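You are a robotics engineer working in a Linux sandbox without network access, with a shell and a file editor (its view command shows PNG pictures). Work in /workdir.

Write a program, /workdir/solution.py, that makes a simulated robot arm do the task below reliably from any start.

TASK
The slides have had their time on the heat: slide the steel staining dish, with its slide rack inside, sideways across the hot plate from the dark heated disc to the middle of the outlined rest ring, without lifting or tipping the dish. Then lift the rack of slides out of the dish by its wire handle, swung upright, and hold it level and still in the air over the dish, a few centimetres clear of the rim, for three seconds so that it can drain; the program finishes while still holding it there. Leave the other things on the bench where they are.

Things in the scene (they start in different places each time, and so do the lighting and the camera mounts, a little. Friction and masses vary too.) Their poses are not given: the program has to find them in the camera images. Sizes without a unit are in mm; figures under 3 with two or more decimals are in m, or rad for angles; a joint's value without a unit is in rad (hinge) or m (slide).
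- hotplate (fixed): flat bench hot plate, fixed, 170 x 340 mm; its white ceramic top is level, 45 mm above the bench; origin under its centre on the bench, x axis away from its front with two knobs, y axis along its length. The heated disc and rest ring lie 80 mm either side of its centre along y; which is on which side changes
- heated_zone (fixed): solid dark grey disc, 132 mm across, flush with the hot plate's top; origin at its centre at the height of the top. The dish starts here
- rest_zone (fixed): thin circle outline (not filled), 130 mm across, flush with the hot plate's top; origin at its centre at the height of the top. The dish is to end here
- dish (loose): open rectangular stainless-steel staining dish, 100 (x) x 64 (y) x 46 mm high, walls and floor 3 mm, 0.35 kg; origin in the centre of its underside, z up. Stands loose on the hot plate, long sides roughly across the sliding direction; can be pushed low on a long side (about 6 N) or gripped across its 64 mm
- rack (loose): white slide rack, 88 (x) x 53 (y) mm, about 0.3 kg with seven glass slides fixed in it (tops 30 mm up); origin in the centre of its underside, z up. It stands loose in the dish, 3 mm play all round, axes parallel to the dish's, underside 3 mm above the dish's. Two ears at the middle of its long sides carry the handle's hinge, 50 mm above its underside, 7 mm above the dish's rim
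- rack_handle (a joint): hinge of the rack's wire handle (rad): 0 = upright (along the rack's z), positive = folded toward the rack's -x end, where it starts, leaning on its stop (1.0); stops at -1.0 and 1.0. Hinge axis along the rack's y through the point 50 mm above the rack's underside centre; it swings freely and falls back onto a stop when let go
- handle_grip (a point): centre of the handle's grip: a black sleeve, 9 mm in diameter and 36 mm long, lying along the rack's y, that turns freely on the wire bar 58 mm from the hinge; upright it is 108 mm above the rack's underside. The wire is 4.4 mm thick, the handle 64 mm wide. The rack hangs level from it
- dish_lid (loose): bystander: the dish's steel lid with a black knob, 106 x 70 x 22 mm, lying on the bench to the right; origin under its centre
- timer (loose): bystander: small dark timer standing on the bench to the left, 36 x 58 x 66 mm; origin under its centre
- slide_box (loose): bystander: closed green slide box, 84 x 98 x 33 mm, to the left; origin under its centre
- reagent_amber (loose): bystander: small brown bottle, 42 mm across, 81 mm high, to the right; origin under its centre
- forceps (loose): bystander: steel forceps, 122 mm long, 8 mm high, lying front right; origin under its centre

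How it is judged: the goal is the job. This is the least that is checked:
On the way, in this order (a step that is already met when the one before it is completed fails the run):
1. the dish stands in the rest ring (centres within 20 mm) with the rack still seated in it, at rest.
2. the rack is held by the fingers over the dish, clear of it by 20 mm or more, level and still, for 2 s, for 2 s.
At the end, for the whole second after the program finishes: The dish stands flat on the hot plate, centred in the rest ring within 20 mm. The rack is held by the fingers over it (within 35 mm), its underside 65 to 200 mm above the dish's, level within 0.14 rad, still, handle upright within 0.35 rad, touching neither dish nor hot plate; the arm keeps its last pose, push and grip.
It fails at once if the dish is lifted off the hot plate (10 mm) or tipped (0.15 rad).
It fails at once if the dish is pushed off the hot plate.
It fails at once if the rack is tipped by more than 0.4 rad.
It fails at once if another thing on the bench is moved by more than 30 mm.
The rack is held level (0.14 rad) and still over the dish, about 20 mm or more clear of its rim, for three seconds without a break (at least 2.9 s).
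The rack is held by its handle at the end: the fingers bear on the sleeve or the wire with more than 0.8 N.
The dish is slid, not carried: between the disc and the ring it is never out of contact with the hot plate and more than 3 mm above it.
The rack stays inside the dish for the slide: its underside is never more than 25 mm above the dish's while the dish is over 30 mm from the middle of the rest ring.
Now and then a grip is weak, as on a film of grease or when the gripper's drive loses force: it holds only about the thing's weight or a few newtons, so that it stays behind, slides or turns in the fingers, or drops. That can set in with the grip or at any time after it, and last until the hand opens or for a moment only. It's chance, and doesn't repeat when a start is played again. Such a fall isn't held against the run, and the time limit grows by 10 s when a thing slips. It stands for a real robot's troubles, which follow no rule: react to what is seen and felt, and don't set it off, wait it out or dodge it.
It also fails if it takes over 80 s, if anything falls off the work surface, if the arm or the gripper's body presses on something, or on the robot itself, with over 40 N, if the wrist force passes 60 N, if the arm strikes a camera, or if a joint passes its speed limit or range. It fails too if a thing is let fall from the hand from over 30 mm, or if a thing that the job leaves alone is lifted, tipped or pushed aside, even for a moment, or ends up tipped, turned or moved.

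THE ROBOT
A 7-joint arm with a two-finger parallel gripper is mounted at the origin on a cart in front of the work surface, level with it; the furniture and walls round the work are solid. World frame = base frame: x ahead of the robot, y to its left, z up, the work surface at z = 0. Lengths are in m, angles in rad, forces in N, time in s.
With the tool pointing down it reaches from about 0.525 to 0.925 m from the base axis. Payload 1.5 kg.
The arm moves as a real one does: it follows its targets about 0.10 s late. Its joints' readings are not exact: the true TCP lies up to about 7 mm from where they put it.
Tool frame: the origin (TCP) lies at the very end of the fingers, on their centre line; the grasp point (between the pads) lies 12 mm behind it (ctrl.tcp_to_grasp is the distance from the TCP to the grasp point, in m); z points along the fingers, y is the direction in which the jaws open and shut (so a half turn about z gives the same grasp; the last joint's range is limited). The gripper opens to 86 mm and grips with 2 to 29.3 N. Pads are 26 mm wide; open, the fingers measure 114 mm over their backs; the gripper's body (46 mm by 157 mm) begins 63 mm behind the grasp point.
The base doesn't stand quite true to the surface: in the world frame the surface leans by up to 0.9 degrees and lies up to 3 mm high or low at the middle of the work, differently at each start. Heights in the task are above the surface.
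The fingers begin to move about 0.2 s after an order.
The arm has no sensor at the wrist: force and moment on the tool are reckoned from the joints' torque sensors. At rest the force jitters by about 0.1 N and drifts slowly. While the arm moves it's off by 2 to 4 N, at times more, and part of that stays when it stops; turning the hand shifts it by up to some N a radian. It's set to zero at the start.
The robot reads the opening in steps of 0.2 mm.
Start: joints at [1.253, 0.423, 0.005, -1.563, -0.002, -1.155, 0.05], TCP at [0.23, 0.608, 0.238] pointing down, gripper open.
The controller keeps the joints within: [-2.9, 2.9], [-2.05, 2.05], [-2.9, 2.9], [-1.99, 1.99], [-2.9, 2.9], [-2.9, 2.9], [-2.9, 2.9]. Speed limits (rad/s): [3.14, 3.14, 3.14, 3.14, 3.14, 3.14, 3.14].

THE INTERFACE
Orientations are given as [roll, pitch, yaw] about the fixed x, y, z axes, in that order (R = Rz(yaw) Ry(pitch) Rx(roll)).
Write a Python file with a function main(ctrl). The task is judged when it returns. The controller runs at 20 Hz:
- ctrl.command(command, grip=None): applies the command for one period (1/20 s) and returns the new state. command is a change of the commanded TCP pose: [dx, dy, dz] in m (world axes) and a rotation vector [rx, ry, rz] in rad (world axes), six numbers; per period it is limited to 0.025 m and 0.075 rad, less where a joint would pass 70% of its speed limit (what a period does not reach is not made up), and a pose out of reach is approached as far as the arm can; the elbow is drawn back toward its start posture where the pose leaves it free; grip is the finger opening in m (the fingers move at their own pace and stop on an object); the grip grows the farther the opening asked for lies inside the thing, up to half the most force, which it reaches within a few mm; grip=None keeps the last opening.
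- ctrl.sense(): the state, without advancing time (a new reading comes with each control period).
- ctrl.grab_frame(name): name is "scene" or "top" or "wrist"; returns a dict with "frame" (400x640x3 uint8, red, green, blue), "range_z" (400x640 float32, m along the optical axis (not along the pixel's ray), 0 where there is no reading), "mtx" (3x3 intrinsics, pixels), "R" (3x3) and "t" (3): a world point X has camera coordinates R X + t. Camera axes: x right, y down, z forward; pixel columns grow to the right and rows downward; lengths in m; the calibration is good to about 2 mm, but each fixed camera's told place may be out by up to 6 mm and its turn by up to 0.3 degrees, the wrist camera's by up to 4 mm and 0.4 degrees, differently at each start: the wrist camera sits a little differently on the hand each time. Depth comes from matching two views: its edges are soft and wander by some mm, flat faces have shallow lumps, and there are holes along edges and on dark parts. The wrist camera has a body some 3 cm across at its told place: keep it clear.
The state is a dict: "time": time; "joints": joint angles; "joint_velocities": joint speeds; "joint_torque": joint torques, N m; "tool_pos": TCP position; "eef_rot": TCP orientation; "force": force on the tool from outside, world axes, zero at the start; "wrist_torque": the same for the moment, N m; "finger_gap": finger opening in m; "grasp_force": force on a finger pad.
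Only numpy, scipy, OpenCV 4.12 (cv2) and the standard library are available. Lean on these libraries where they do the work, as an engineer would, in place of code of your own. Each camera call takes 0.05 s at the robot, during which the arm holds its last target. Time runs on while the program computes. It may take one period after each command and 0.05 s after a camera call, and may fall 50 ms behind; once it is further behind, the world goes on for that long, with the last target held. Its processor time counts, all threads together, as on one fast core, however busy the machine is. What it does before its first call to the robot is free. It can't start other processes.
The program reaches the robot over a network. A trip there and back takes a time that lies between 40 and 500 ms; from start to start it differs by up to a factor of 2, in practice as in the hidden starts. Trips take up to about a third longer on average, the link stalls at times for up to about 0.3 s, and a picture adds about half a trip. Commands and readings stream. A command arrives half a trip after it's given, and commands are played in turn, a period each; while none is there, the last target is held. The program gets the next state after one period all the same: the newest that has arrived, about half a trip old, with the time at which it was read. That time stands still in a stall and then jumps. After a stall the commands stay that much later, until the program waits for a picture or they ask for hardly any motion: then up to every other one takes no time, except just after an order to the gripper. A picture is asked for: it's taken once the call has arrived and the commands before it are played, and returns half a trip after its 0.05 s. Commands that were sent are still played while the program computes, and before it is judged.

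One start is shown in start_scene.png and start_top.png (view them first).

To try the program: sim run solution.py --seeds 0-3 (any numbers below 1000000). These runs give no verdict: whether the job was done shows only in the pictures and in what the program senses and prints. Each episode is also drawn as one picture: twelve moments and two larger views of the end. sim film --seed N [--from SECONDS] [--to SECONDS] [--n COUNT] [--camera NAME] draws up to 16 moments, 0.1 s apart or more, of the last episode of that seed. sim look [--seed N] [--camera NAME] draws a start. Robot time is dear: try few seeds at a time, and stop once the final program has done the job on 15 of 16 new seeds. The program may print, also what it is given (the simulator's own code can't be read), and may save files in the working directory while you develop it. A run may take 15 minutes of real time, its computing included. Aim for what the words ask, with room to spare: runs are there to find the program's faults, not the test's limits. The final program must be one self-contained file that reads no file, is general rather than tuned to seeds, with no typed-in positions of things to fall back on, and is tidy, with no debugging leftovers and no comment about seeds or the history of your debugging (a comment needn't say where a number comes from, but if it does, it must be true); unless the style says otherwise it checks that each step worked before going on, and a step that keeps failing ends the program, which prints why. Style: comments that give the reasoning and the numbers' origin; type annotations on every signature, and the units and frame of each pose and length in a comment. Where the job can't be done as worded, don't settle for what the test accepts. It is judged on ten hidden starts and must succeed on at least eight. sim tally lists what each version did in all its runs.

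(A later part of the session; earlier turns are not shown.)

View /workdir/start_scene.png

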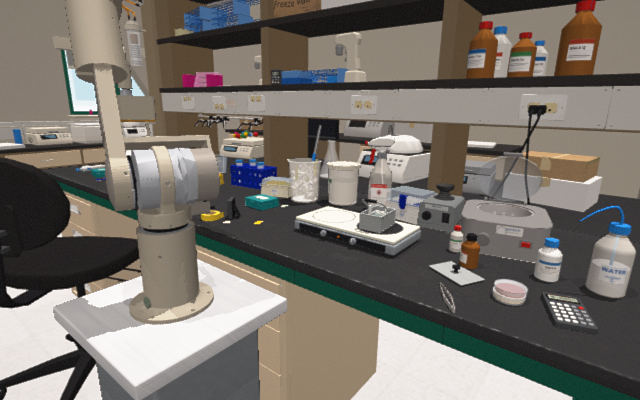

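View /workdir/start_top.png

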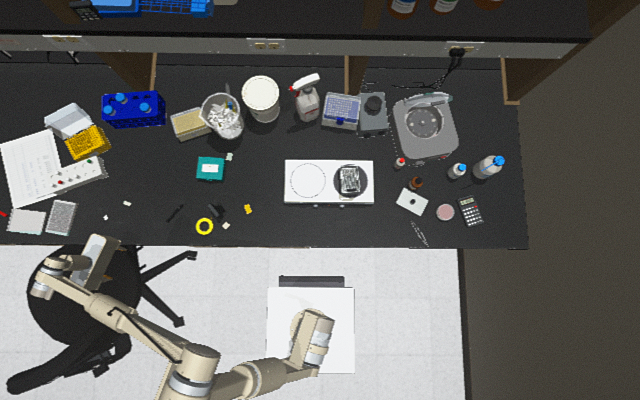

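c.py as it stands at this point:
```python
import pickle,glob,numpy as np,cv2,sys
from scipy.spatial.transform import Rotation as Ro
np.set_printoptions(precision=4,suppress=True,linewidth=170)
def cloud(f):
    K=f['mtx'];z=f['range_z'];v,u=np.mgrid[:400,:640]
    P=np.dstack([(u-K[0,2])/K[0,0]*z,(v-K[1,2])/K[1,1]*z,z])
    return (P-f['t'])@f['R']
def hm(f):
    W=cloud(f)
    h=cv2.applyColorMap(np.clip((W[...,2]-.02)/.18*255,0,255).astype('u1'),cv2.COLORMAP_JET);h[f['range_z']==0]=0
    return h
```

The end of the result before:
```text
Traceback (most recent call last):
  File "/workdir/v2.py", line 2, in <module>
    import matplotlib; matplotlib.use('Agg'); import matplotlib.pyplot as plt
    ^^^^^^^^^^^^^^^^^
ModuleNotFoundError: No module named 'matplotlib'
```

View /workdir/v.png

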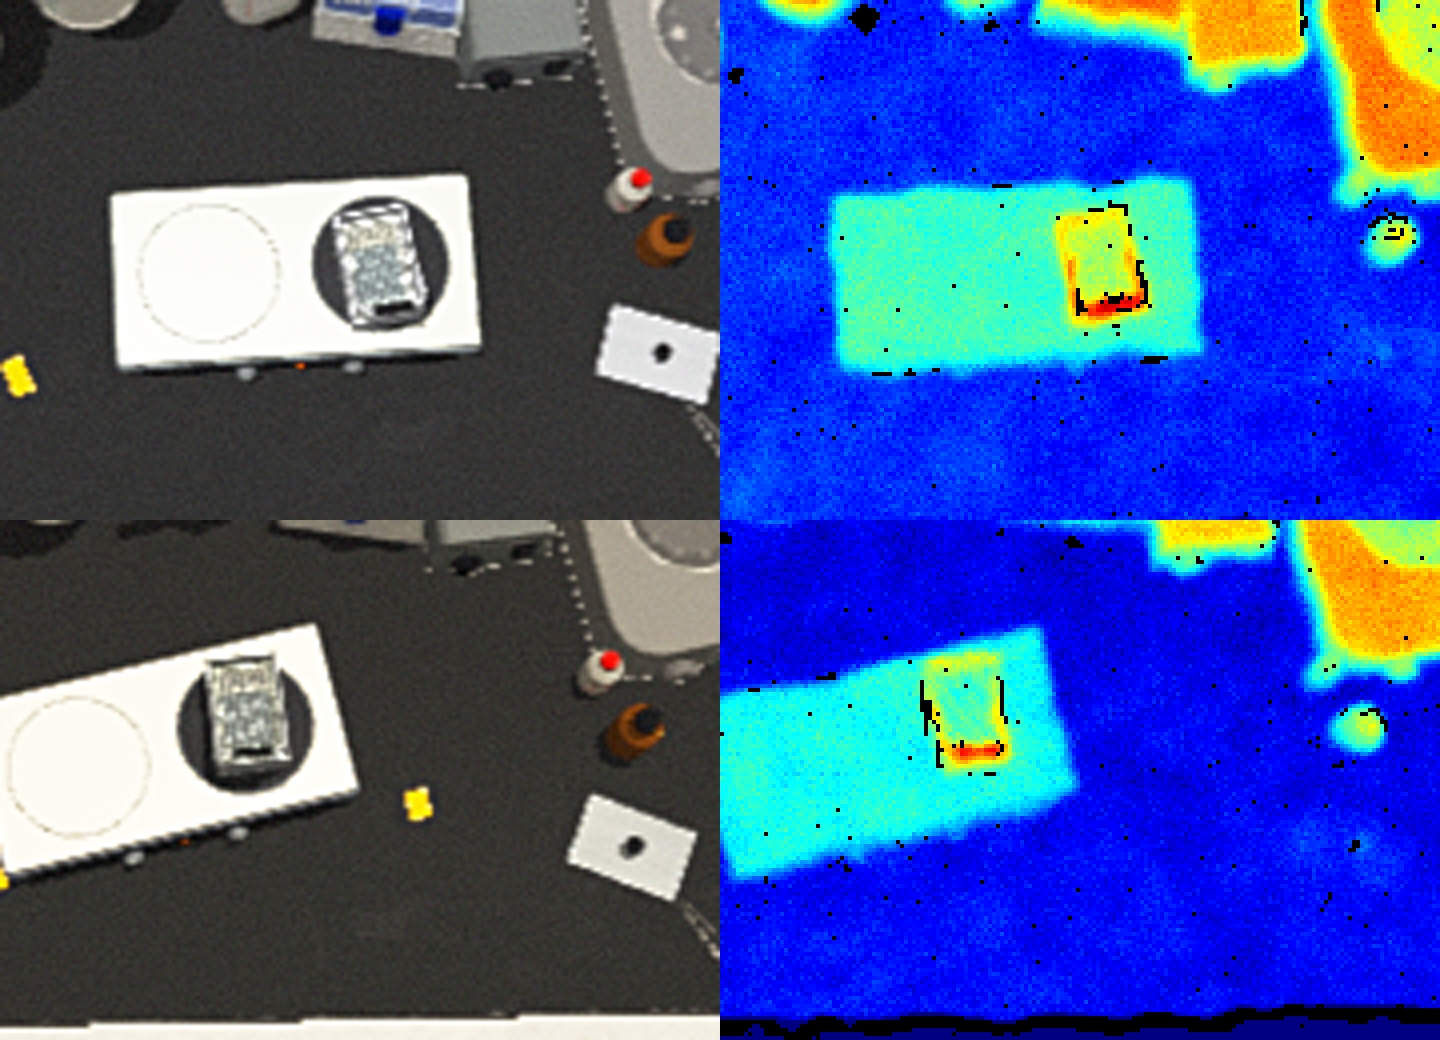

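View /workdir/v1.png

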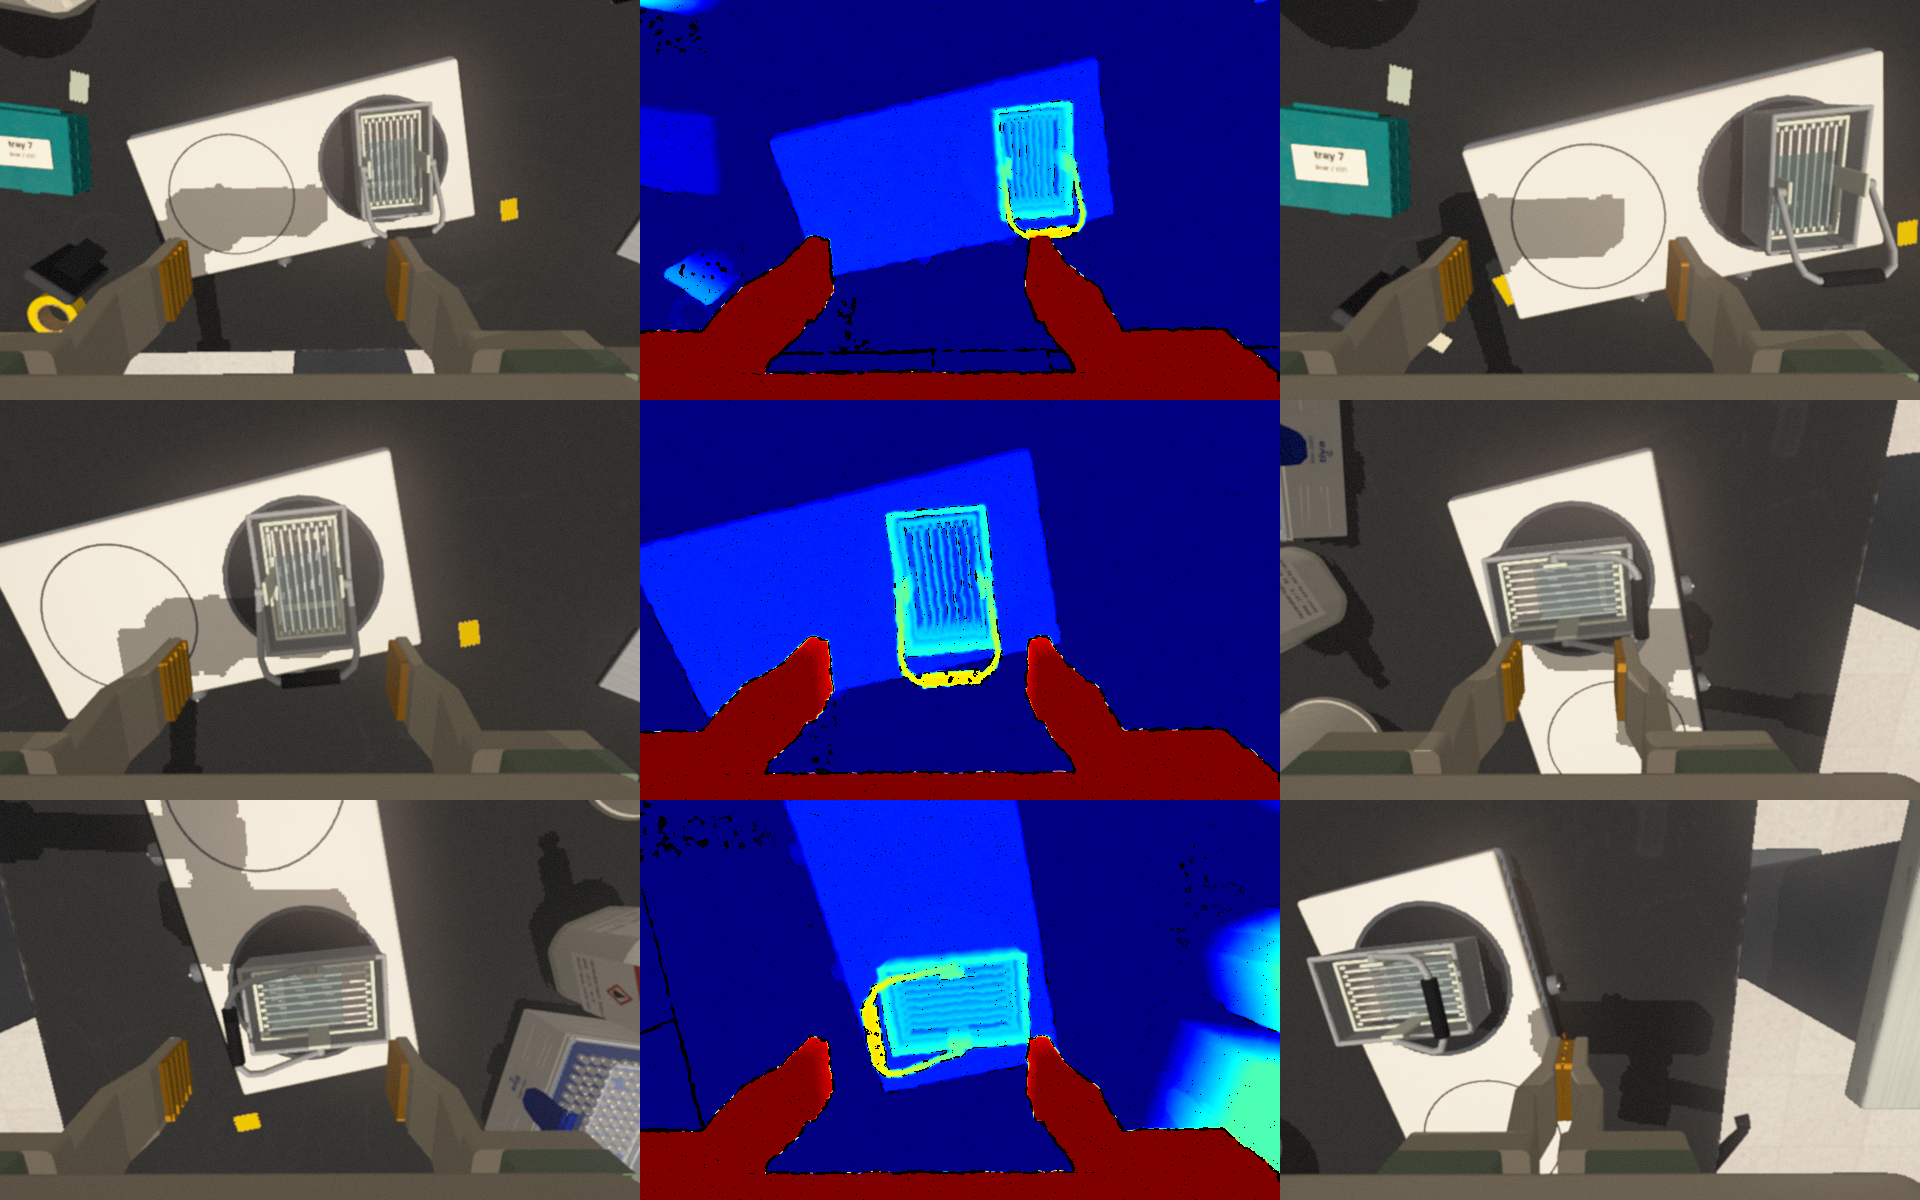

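```bash
cd /workdir; cat >> c.py <<'E'
def scat(x,y,col,xr,yr,sc=4):
    im=np.full((int((yr[1]-yr[0])*sc),int((xr[1]-xr[0])*sc),3),255,'u1')
    for g in range(int(np.ceil(xr[0]/10))*10,int(xr[1]),10):
        u=int((g-xr[0])*sc);im[:,u]=210;cv2.putText(im,str(g),(u,10),0,.3,(0,0,0))
    for g in range(int(np.ceil(yr[0]/10))*10+10,int(yr[1]),10):
        v=int((yr[1]-g)*sc);im[v]=210;cv2.putText(im,str(g),(0,v),0,.3,(0,0,0))
    u=((x-xr[0])*sc).astype(int);v=((yr[1]-y)*sc).astype(int);k=(u>=0)&(v>=0)&(u<im.shape[1]-1)&(v<im.shape[0]-1)
    col=np.broadcast_to(col,(len(x),3))
    im[v[k],u[k]]=col[k];im[v[k]+1,u[k]]=col[k]
    return im
E
cat > v2.py <<'E'
from c import *
crops=[];rows=[]
for i,p in enumerate(sorted(glob.glob('d/p1*'))):
    log,fr=pickle.load(open(p,'rb'));row=[]
    for t,f,s in fr[2:]:
        Rt=Ro.from_euler('xyz',s['eef_rot']).as_matrix()
        W=cloud(f);T=(W-s['tool_pos'])@Rt
        m=(f['frame'].min(2)>120)&(abs(W[...,2]-.045)<.012);m=cv2.erode(m.astype('u1'),np.ones((7,7)))>0
        P=W[m];A=np.c_[P[:,:2]-[.55,0],np.ones(len(P))];c=np.linalg.lstsq(A,P[:,2],rcond=None)[0]
        print(i,t,Rt.T@(-f['R'].T@f['t']-s['tool_pos']),'plane',c,np.std(A@c-P[:,2]).round(4))
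        if t=='mid':
            m=(f['range_z']>0)&(T[...,2]<.02)
            row.append(scat(T[m][:,1]*1e3,-T[m][:,2]*1e3,f['frame'][m][:,::-1],(-90,90),(-10,100)))
            m&=abs(T[...,1])<.06
            row.append(scat(T[m][:,0]*1e3,-T[m][:,2]*1e3,f['frame'][m][:,::-1],(-40,40),(-10,100)))
            crops.append(cv2.resize(f['frame'][225:335,150:440,::-1],None,fx=4,fy=4,interpolation=cv2.INTER_CUBIC))
        if t=='R':
            m=(f['range_z']>0)&(W[...,2]>.055)&(W[...,2]<.16)&(np.linalg.norm(W[...,:2]-s['tool_pos'][:2],axis=1+1)<.11)
            row.append(scat(W[m][:,0]*1e3,W[m][:,2]*1e3,f['frame'][m][:,::-1],(470,630),(40,150)))
    rows.append(np.hstack(row))
cv2.imwrite('v.png',np.vstack(rows));cv2.imwrite('v1.png',np.vstack(crops))
from scipy.optimize import least_squares
Q=np.array([s['joints'] for s,_ in log]);X=np.array([s['tool_pos'] for s,_ in log])
def fk(q,p,sg):
    R=Ro.identity(len(q));x=np.zeros((len(q),3))
    for j,a in enumerate('zyzyzyz'):
        R=R*Ro.from_euler(a,q[:,j:j+1]*sg[j])
        if j in(0,2,4,6): x+=R.apply([0,0,p[j//2]])
        if j==2:x+=R.apply([p[4],0,0])
        if j==3:x+=R.apply([p[5],0,0])
    return x
sg=[1,1,1,-1,1,-1,1]
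r=least_squares(lambda p:(fk(Q,p,sg)-X).ravel(),[.3,.5,.5,.3,0,0]);print(r.x,np.abs(r.fun).max())
for s,p in log[60:200:3]:print(round(s['time'],2),p,s['tool_pos'],s['force'])
E
python3 v2.py
```

View /workdir/v.png

View /workdir/v1.png

```text
0 mid [ 0.0709  0.0089 -0.1334] plane [0.0072 0.0143 0.0519] 0.0009
0 R [ 0.0712  0.0087 -0.1345] plane [0.006  0.0121 0.0522] 0.0011
0 L [ 0.0711  0.009  -0.1342] plane [0.0064 0.0167 0.0511] 0.0008
0 R90 [ 0.0715  0.0089 -0.1346] plane [-0.0016  0.0057  0.0515] 0.0011
0 R-90 [ 0.0711  0.0083 -0.1343] plane [0.0102 0.0102 0.0516] 0.001
0 in [ 0.0712  0.0089 -0.1344] plane [0.0162 0.0098 0.053 ] 0.0008
1 mid [ 0.0709  0.009  -0.1334] plane [-0.0136 -0.0082  0.0494] 0.002
1 R [ 0.0712  0.0086 -0.1344] plane [-0.0046  0.0025  0.0481] 0.0007
1 L [ 0.0708  0.0081 -0.1342] plane [-0.0197 -0.0121  0.0494] 0.002
1 R90 [ 0.0711  0.0091 -0.1341] plane [-0.0044 -0.0016  0.0482] 0.0007
1 R-90 [ 0.0711  0.0088 -0.1333] plane [-0.0004  0.0028  0.048 ] 0.0007
1 in [ 0.0712  0.0088 -0.1344] plane [-0.0014  0.0033  0.0488] 0.0007
2 mid [ 0.0708  0.0089 -0.1336] plane [0.0141 0.0065 0.0473] 0.0009
2 R [ 0.0712  0.0086 -0.1346] plane [0.0146 0.0037 0.0468] 0.0009
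2 L [ 0.0711  0.0093 -0.1342] plane [0.0129 0.0098 0.0471] 0.0007
2 R90 [ 0.0715  0.0089 -0.1343] plane [0.0155 0.0095 0.047 ] 0.0007
2 R-90 [ 0.0712  0.0083 -0.1343] plane [0.0103 0.0095 0.047 ] 0.0007
2 in [ 0.0712  0.0089 -0.1346] plane [0.0107 0.0096 0.0474] 0.0007
[-1.7941  0.3502  0.5308 -2.0366  0.0511  0.0917] 0.03638537272211348
3.33 [0.5541 0.0198 0.25  ] [0.5463 0.064  0.2521] [-0.2176 -1.4009 -0.4575]
3.49 [ 0.5583 -0.0085  0.25  ] [0.5504 0.0242 0.2516] [-1.0198 -2.2767  0.3853]
3.63 [ 0.5611 -0.0269  0.25  ] [ 0.5545 -0.0041  0.2516] [-0.8993 -0.4453 -0.3083]
3.79 [ 0.5621 -0.0336  0.25  ] [ 0.5585 -0.0261  0.2516] [-0.7467 -1.4532  0.7337]
3.94 [ 0.5621 -0.0336  0.25  ] [ 0.5606 -0.0366  0.2515] [-0.5805 -1.0083  0.4815]
4.09 [ 0.5621 -0.0336  0.25  ] [ 0.5618 -0.0348  0.2504] [ 0.2976 -1.4587  0.9885]
4.4 [ 0.5621 -0.0336  0.25  ] [ 0.5634 -0.0332  0.2499] [ 1.1452 -0.8936  1.2521]
4.56 [ 0.5621 -0.0358  0.248 ] [ 0.5635 -0.0335  0.251 ] [ 0.2966 -0.2711  2.0589]
4.7 [ 0.5621 -0.0419  0.2427] [ 0.5629 -0.0349  0.2497] [ 0.334  -1.4807  1.0446]
4.86 [ 0.5621 -0.0509  0.2349] [ 0.5624 -0.041   0.2459] [ 0.0943 -1.0429  0.087 ]
5.0 [ 0.5621 -0.0617  0.2254] [ 0.5624 -0.0495  0.2397] [-0.7493  0.3787 -0.9686]
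5.16 [ 0.5621 -0.0736  0.215 ] [ 0.5622 -0.0611  0.2283] [-0.4019 -1.0326  1.0046]
5.31 [ 0.5621 -0.0854  0.2046] [ 0.5621 -0.0726  0.2171] [-0.7612 -0.5301  0.1543]
5.46 [ 0.5621 -0.0963  0.1951] [ 0.5621 -0.0843  0.2064] [-0.8478 -1.2594 -0.7208]
5.61 [ 0.5621 -0.1053  0.1873] [ 0.5621 -0.0953  0.1967] [-0.5107 -1.0551 -0.4402]
5.76 [ 0.5621 -0.1113  0.182 ] [ 0.5621 -0.1044  0.1887] [-1.0659 -1.2325  0.7149]
5.91 [ 0.5621 -0.1136  0.18  ] [ 0.5621 -0.1108  0.1831] [-1.4309  0.1609  0.2636]
6.06 [ 0.5621 -0.1136  0.18  ] [ 0.5622 -0.1132  0.1807] [-0.8285 -0.5906 -0.0818]
6.21 [ 0.5621 -0.1136  0.18  ] [ 0.5623 -0.113   0.1801] [-0.5653 -0.5432  0.2217]
6.53 [ 0.5621 -0.1136  0.18  ] [ 0.5621 -0.1133  0.1791] [-0.9155 -1.5109 -0.4076]
6.67 [ 0.5621 -0.1091  0.18  ] [ 0.5621 -0.1134  0.1792] [-0.7258 -1.2542 -0.4377]
6.83 [ 0.5621 -0.0969  0.18  ] [ 0.5618 -0.1111  0.1799] [-0.3478 -1.8111  0.5209]
6.97 [ 0.5621 -0.079   0.18  ] [ 0.5618 -0.1004  0.1804] [-1.0542 -1.8088  0.3695]
7.12 [ 0.5621 -0.0573  0.18  ] [ 0.5621 -0.0826  0.1806] [-0.9397 -0.7458  0.3369]
7.28 [ 0.5621 -0.0336  0.18  ] [ 0.5622 -0.0609  0.1807] [-0.8856 -2.0583  0.7131]
7.42 [ 0.5621 -0.0099  0.18  ] [ 0.5623 -0.037   0.1807] [-0.846  -1.8703 -0.7073]
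7.58 [0.5621 0.0119 0.18  ] [ 0.5622 -0.0131  0.1807] [-0.1456 -1.0856  0.0148]
7.72 [0.5621 0.0298 0.18  ] [0.5622 0.0079 0.1807] [ 0.0322 -1.2085 -0.7826]
7.88 [0.5621 0.0419 0.18  ] [0.5621 0.0275 0.1806] [-0.768  -1.7308 -0.6519]
8.02 [0.5621 0.0464 0.18  ] [0.5618 0.0399 0.1803] [ 0.0323 -1.8385  0.1867]
8.17 [0.5621 0.0464 0.18  ] [0.5615 0.046  0.1801] [-1.081  -1.3531  0.0957]
8.32 [0.5621 0.0464 0.18  ] [0.5616 0.0465 0.1801] [-1.1005 -1.3228 -0.287 ]
8.63 [0.5621 0.0464 0.18  ] [0.5616 0.0477 0.18  ] [-0.8718 -2.1059 -0.2906]
8.79 [0.5621 0.0448 0.18  ] [0.5616 0.0472 0.1802] [-0.3529 -2.4679 -0.6663]
8.93 [0.5621 0.0401 0.18  ] [0.562  0.0456 0.1806] [ 0.5902 -0.9923 -1.0614]
9.09 [0.5621 0.0327 0.18  ] [0.5629 0.0411 0.1813] [-0.9265 -0.2514  0.4665]
9.24 [0.5621 0.0232 0.18  ] [0.5642 0.0345 0.1823] [-0.2341 -0.9165 -1.4499]
9.39 [0.5621 0.0119 0.18  ] [0.5646 0.0254 0.1828] [-0.7546 -1.7563 -0.9937]
9.54 [ 0.5621 -0.0009  0.18  ] [0.5645 0.0142 0.1828] [-1.6171 -1.4151 -0.0412]
9.62 [ 0.5621 -0.0145  0.18  ] [0.5644 0.0081 0.1828] [-0.8718 -0.295   0.6497]
9.84 [ 0.5621 -0.0288  0.18  ] [ 0.5643 -0.0062  0.1828] [-0.7249 -0.4158 -0.3284]
9.99 [ 0.5621 -0.0432  0.18  ] [ 0.5643 -0.0162  0.1827] [ 0.0266 -0.7308  0.1774]
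10.14 [ 0.5621 -0.0573  0.18  ] [ 0.5643 -0.0309  0.1827] [-0.4518 -0.4538 -0.9901]
10.29 [ 0.5621 -0.0707  0.18  ] [ 0.5645 -0.0454  0.1827] [ 0.2125 -0.8472 -0.0579]
10.44 [ 0.5621 -0.083   0.18  ] [ 0.5644 -0.0595  0.1825] [ 1.2584 -0.4324 -0.5535]
10.59 [ 0.5621 -0.0938  0.18  ] [ 0.5638 -0.0728  0.1822] [ 0.6776 -0.6451 -0.177 ]
10.74 [ 0.5621 -0.1026  0.18  ] [ 0.5628 -0.0849  0.1819] [ 0.3265 -1.2175 -0.9339]
```

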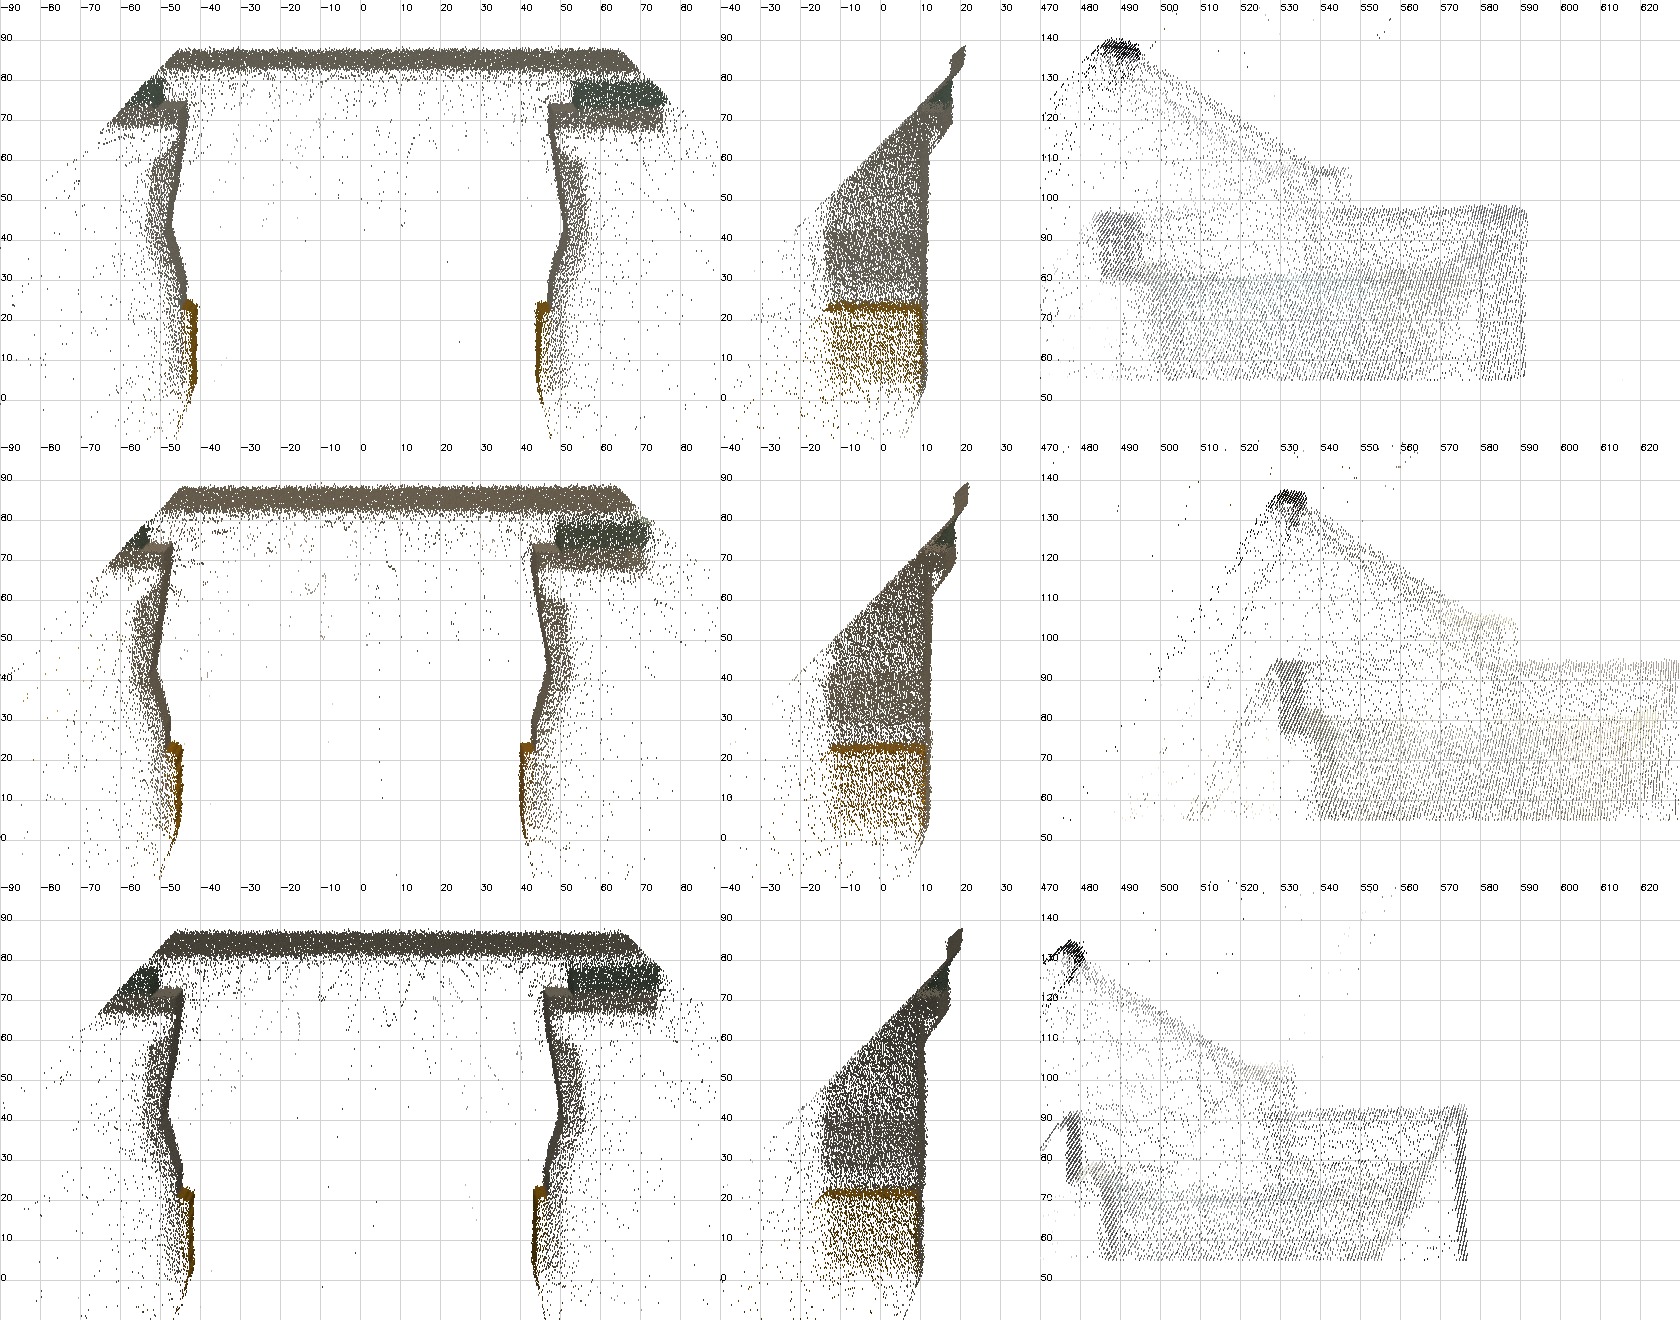

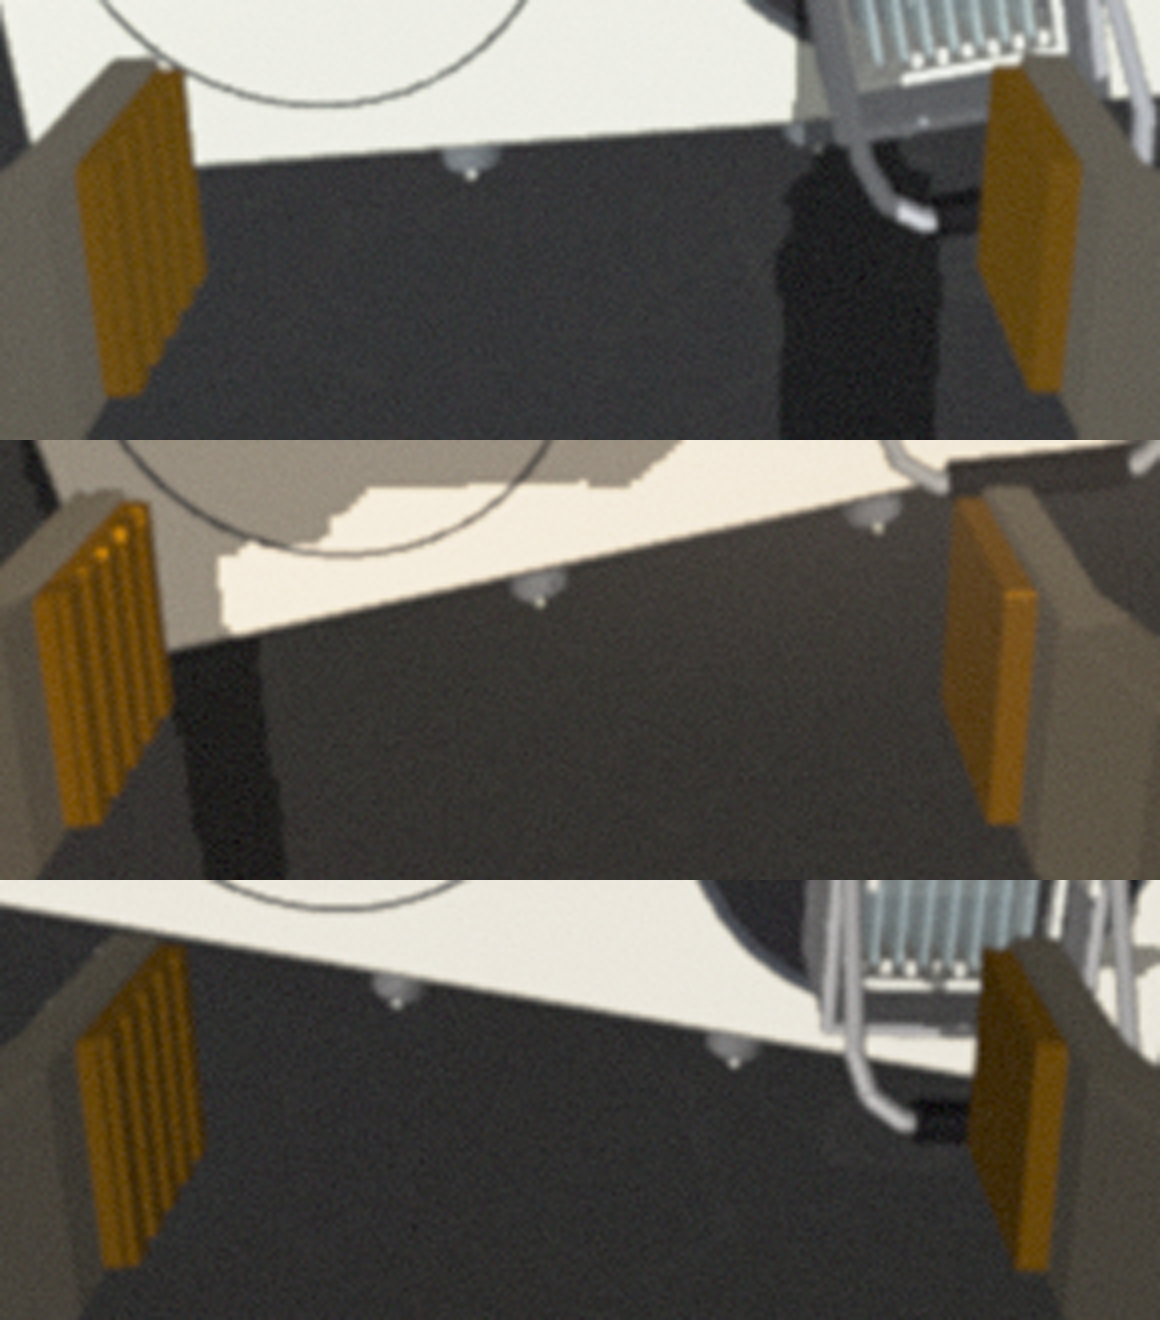

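```bash
cd /workdir; cat > v3.py <<'E'
from c import *
from scipy.optimize import least_squares
import itertools
L=[s for p in sorted(glob.glob('d/p1*')) for s,_ in pickle.load(open(p,'rb'))[0][::8]]
Q=np.array([s['joints'] for s in L]);X=np.array([s['tool_pos'] for s in L]);RR=Ro.from_euler('xyz',[s['eef_rot'] for s in L])
def fk(q,p,sg):
    R=Ro.identity(len(q));x=np.zeros((len(q),3))
    for j,a in enumerate('zyzyzyz'):
        R=R*Ro.from_euler(a,q[:,j:j+1]*sg[j])
        if j in(0,2,4,6): x+=R.apply([0,0,p[j//2]])
        if j==2:x+=R.apply([p[4],0,0])
        if j==3:x+=R.apply([p[5],0,0])
    return x,R
best=min(itertools.product([1],[1],[1,-1],[1,-1],[1,-1],[1,-1],[1,-1]),key=lambda sg:(lambda d:(d*d[0].inv()).magnitude().max())(fk(Q,np.zeros(6),sg)[1].inv()*RR))
r=least_squares(lambda p:np.r_[(fk(Q,p,best)[0]-X).ravel(),1e-3*(p[3]-.3)],[.3,.5,.5,.3,0,0]);print(best,r.x,np.abs(r.fun).max())
p=r.x
x,_=fk(np.array([[0,0,0,-1.99,0,0,0]]),[0,p[1],p[2],0,p[4],p[5]],best);D=np.linalg.norm(x)
for z in (.06,.115,.145,.18,.22,.25):print(z,np.sqrt(D*D-(z+p[3]-p[0])**2))
rows=[]
for i,p in enumerate(sorted(glob.glob('d/p1*'))):
    log,fr=pickle.load(open(p,'rb'));row=[]
    for t,f,s in fr[3:4]+fr[5:6]:
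        W=cloud(f);z0=[.051,.048,.046][i]
        m=(f['range_z']>0.16)&(W[...,2]>z0+.036)&(W[...,2]<.16)&(np.linalg.norm(W[...,:2]-s['tool_pos'][:2],axis=2)<.11)
        P=W[m]-[*s['tool_pos'][:2],z0]
        col=cv2.applyColorMap(np.clip((P[:,2]-.036)/.056*255,0,255).astype('u1')[:,None],cv2.COLORMAP_JET)[:,0]
        row.append(scat(P[:,0]*1e3,P[:,1]*1e3,col,(-100,80),(-50,50),5))
    rows.append(np.hstack(row))
cv2.imwrite('v.png',np.vstack(rows))
E
python3 v3.py; for s in 4 5 6 7 8 9 10 11 12 13 14 15; do sim look --seed $s --camera top; done | tail -1
python3 -c "
import cv2,numpy as np,glob,os
fs=sorted(glob.glob('pics/look_*'),key=os.path.getmtime)[-12:]
im=[cv2.resize(cv2.imread(f)[110:260,220:430],None,fx=2,fy=2) for f in fs]
cv2.imwrite('v1.png',np.vstack([np.hstack(im[i:i+4]) for i in (0,4,8)]))"
```

View /workdir/v.png

View /workdir/v1.png

```text
(1, 1, 1, -1, 1, -1, 1) [-3.8204  0.3583  0.5399 -4.0761  0.054   0.1097] 0.035783540125648605
0.06 0.46443971377337906
0.115 0.4839535071147568
0.145 0.491686472852555
0.18 0.4982796502767818
0.22 0.5027345859695449
0.25 0.5039708865276675
picture: /workdir/pics/look_14.png
```

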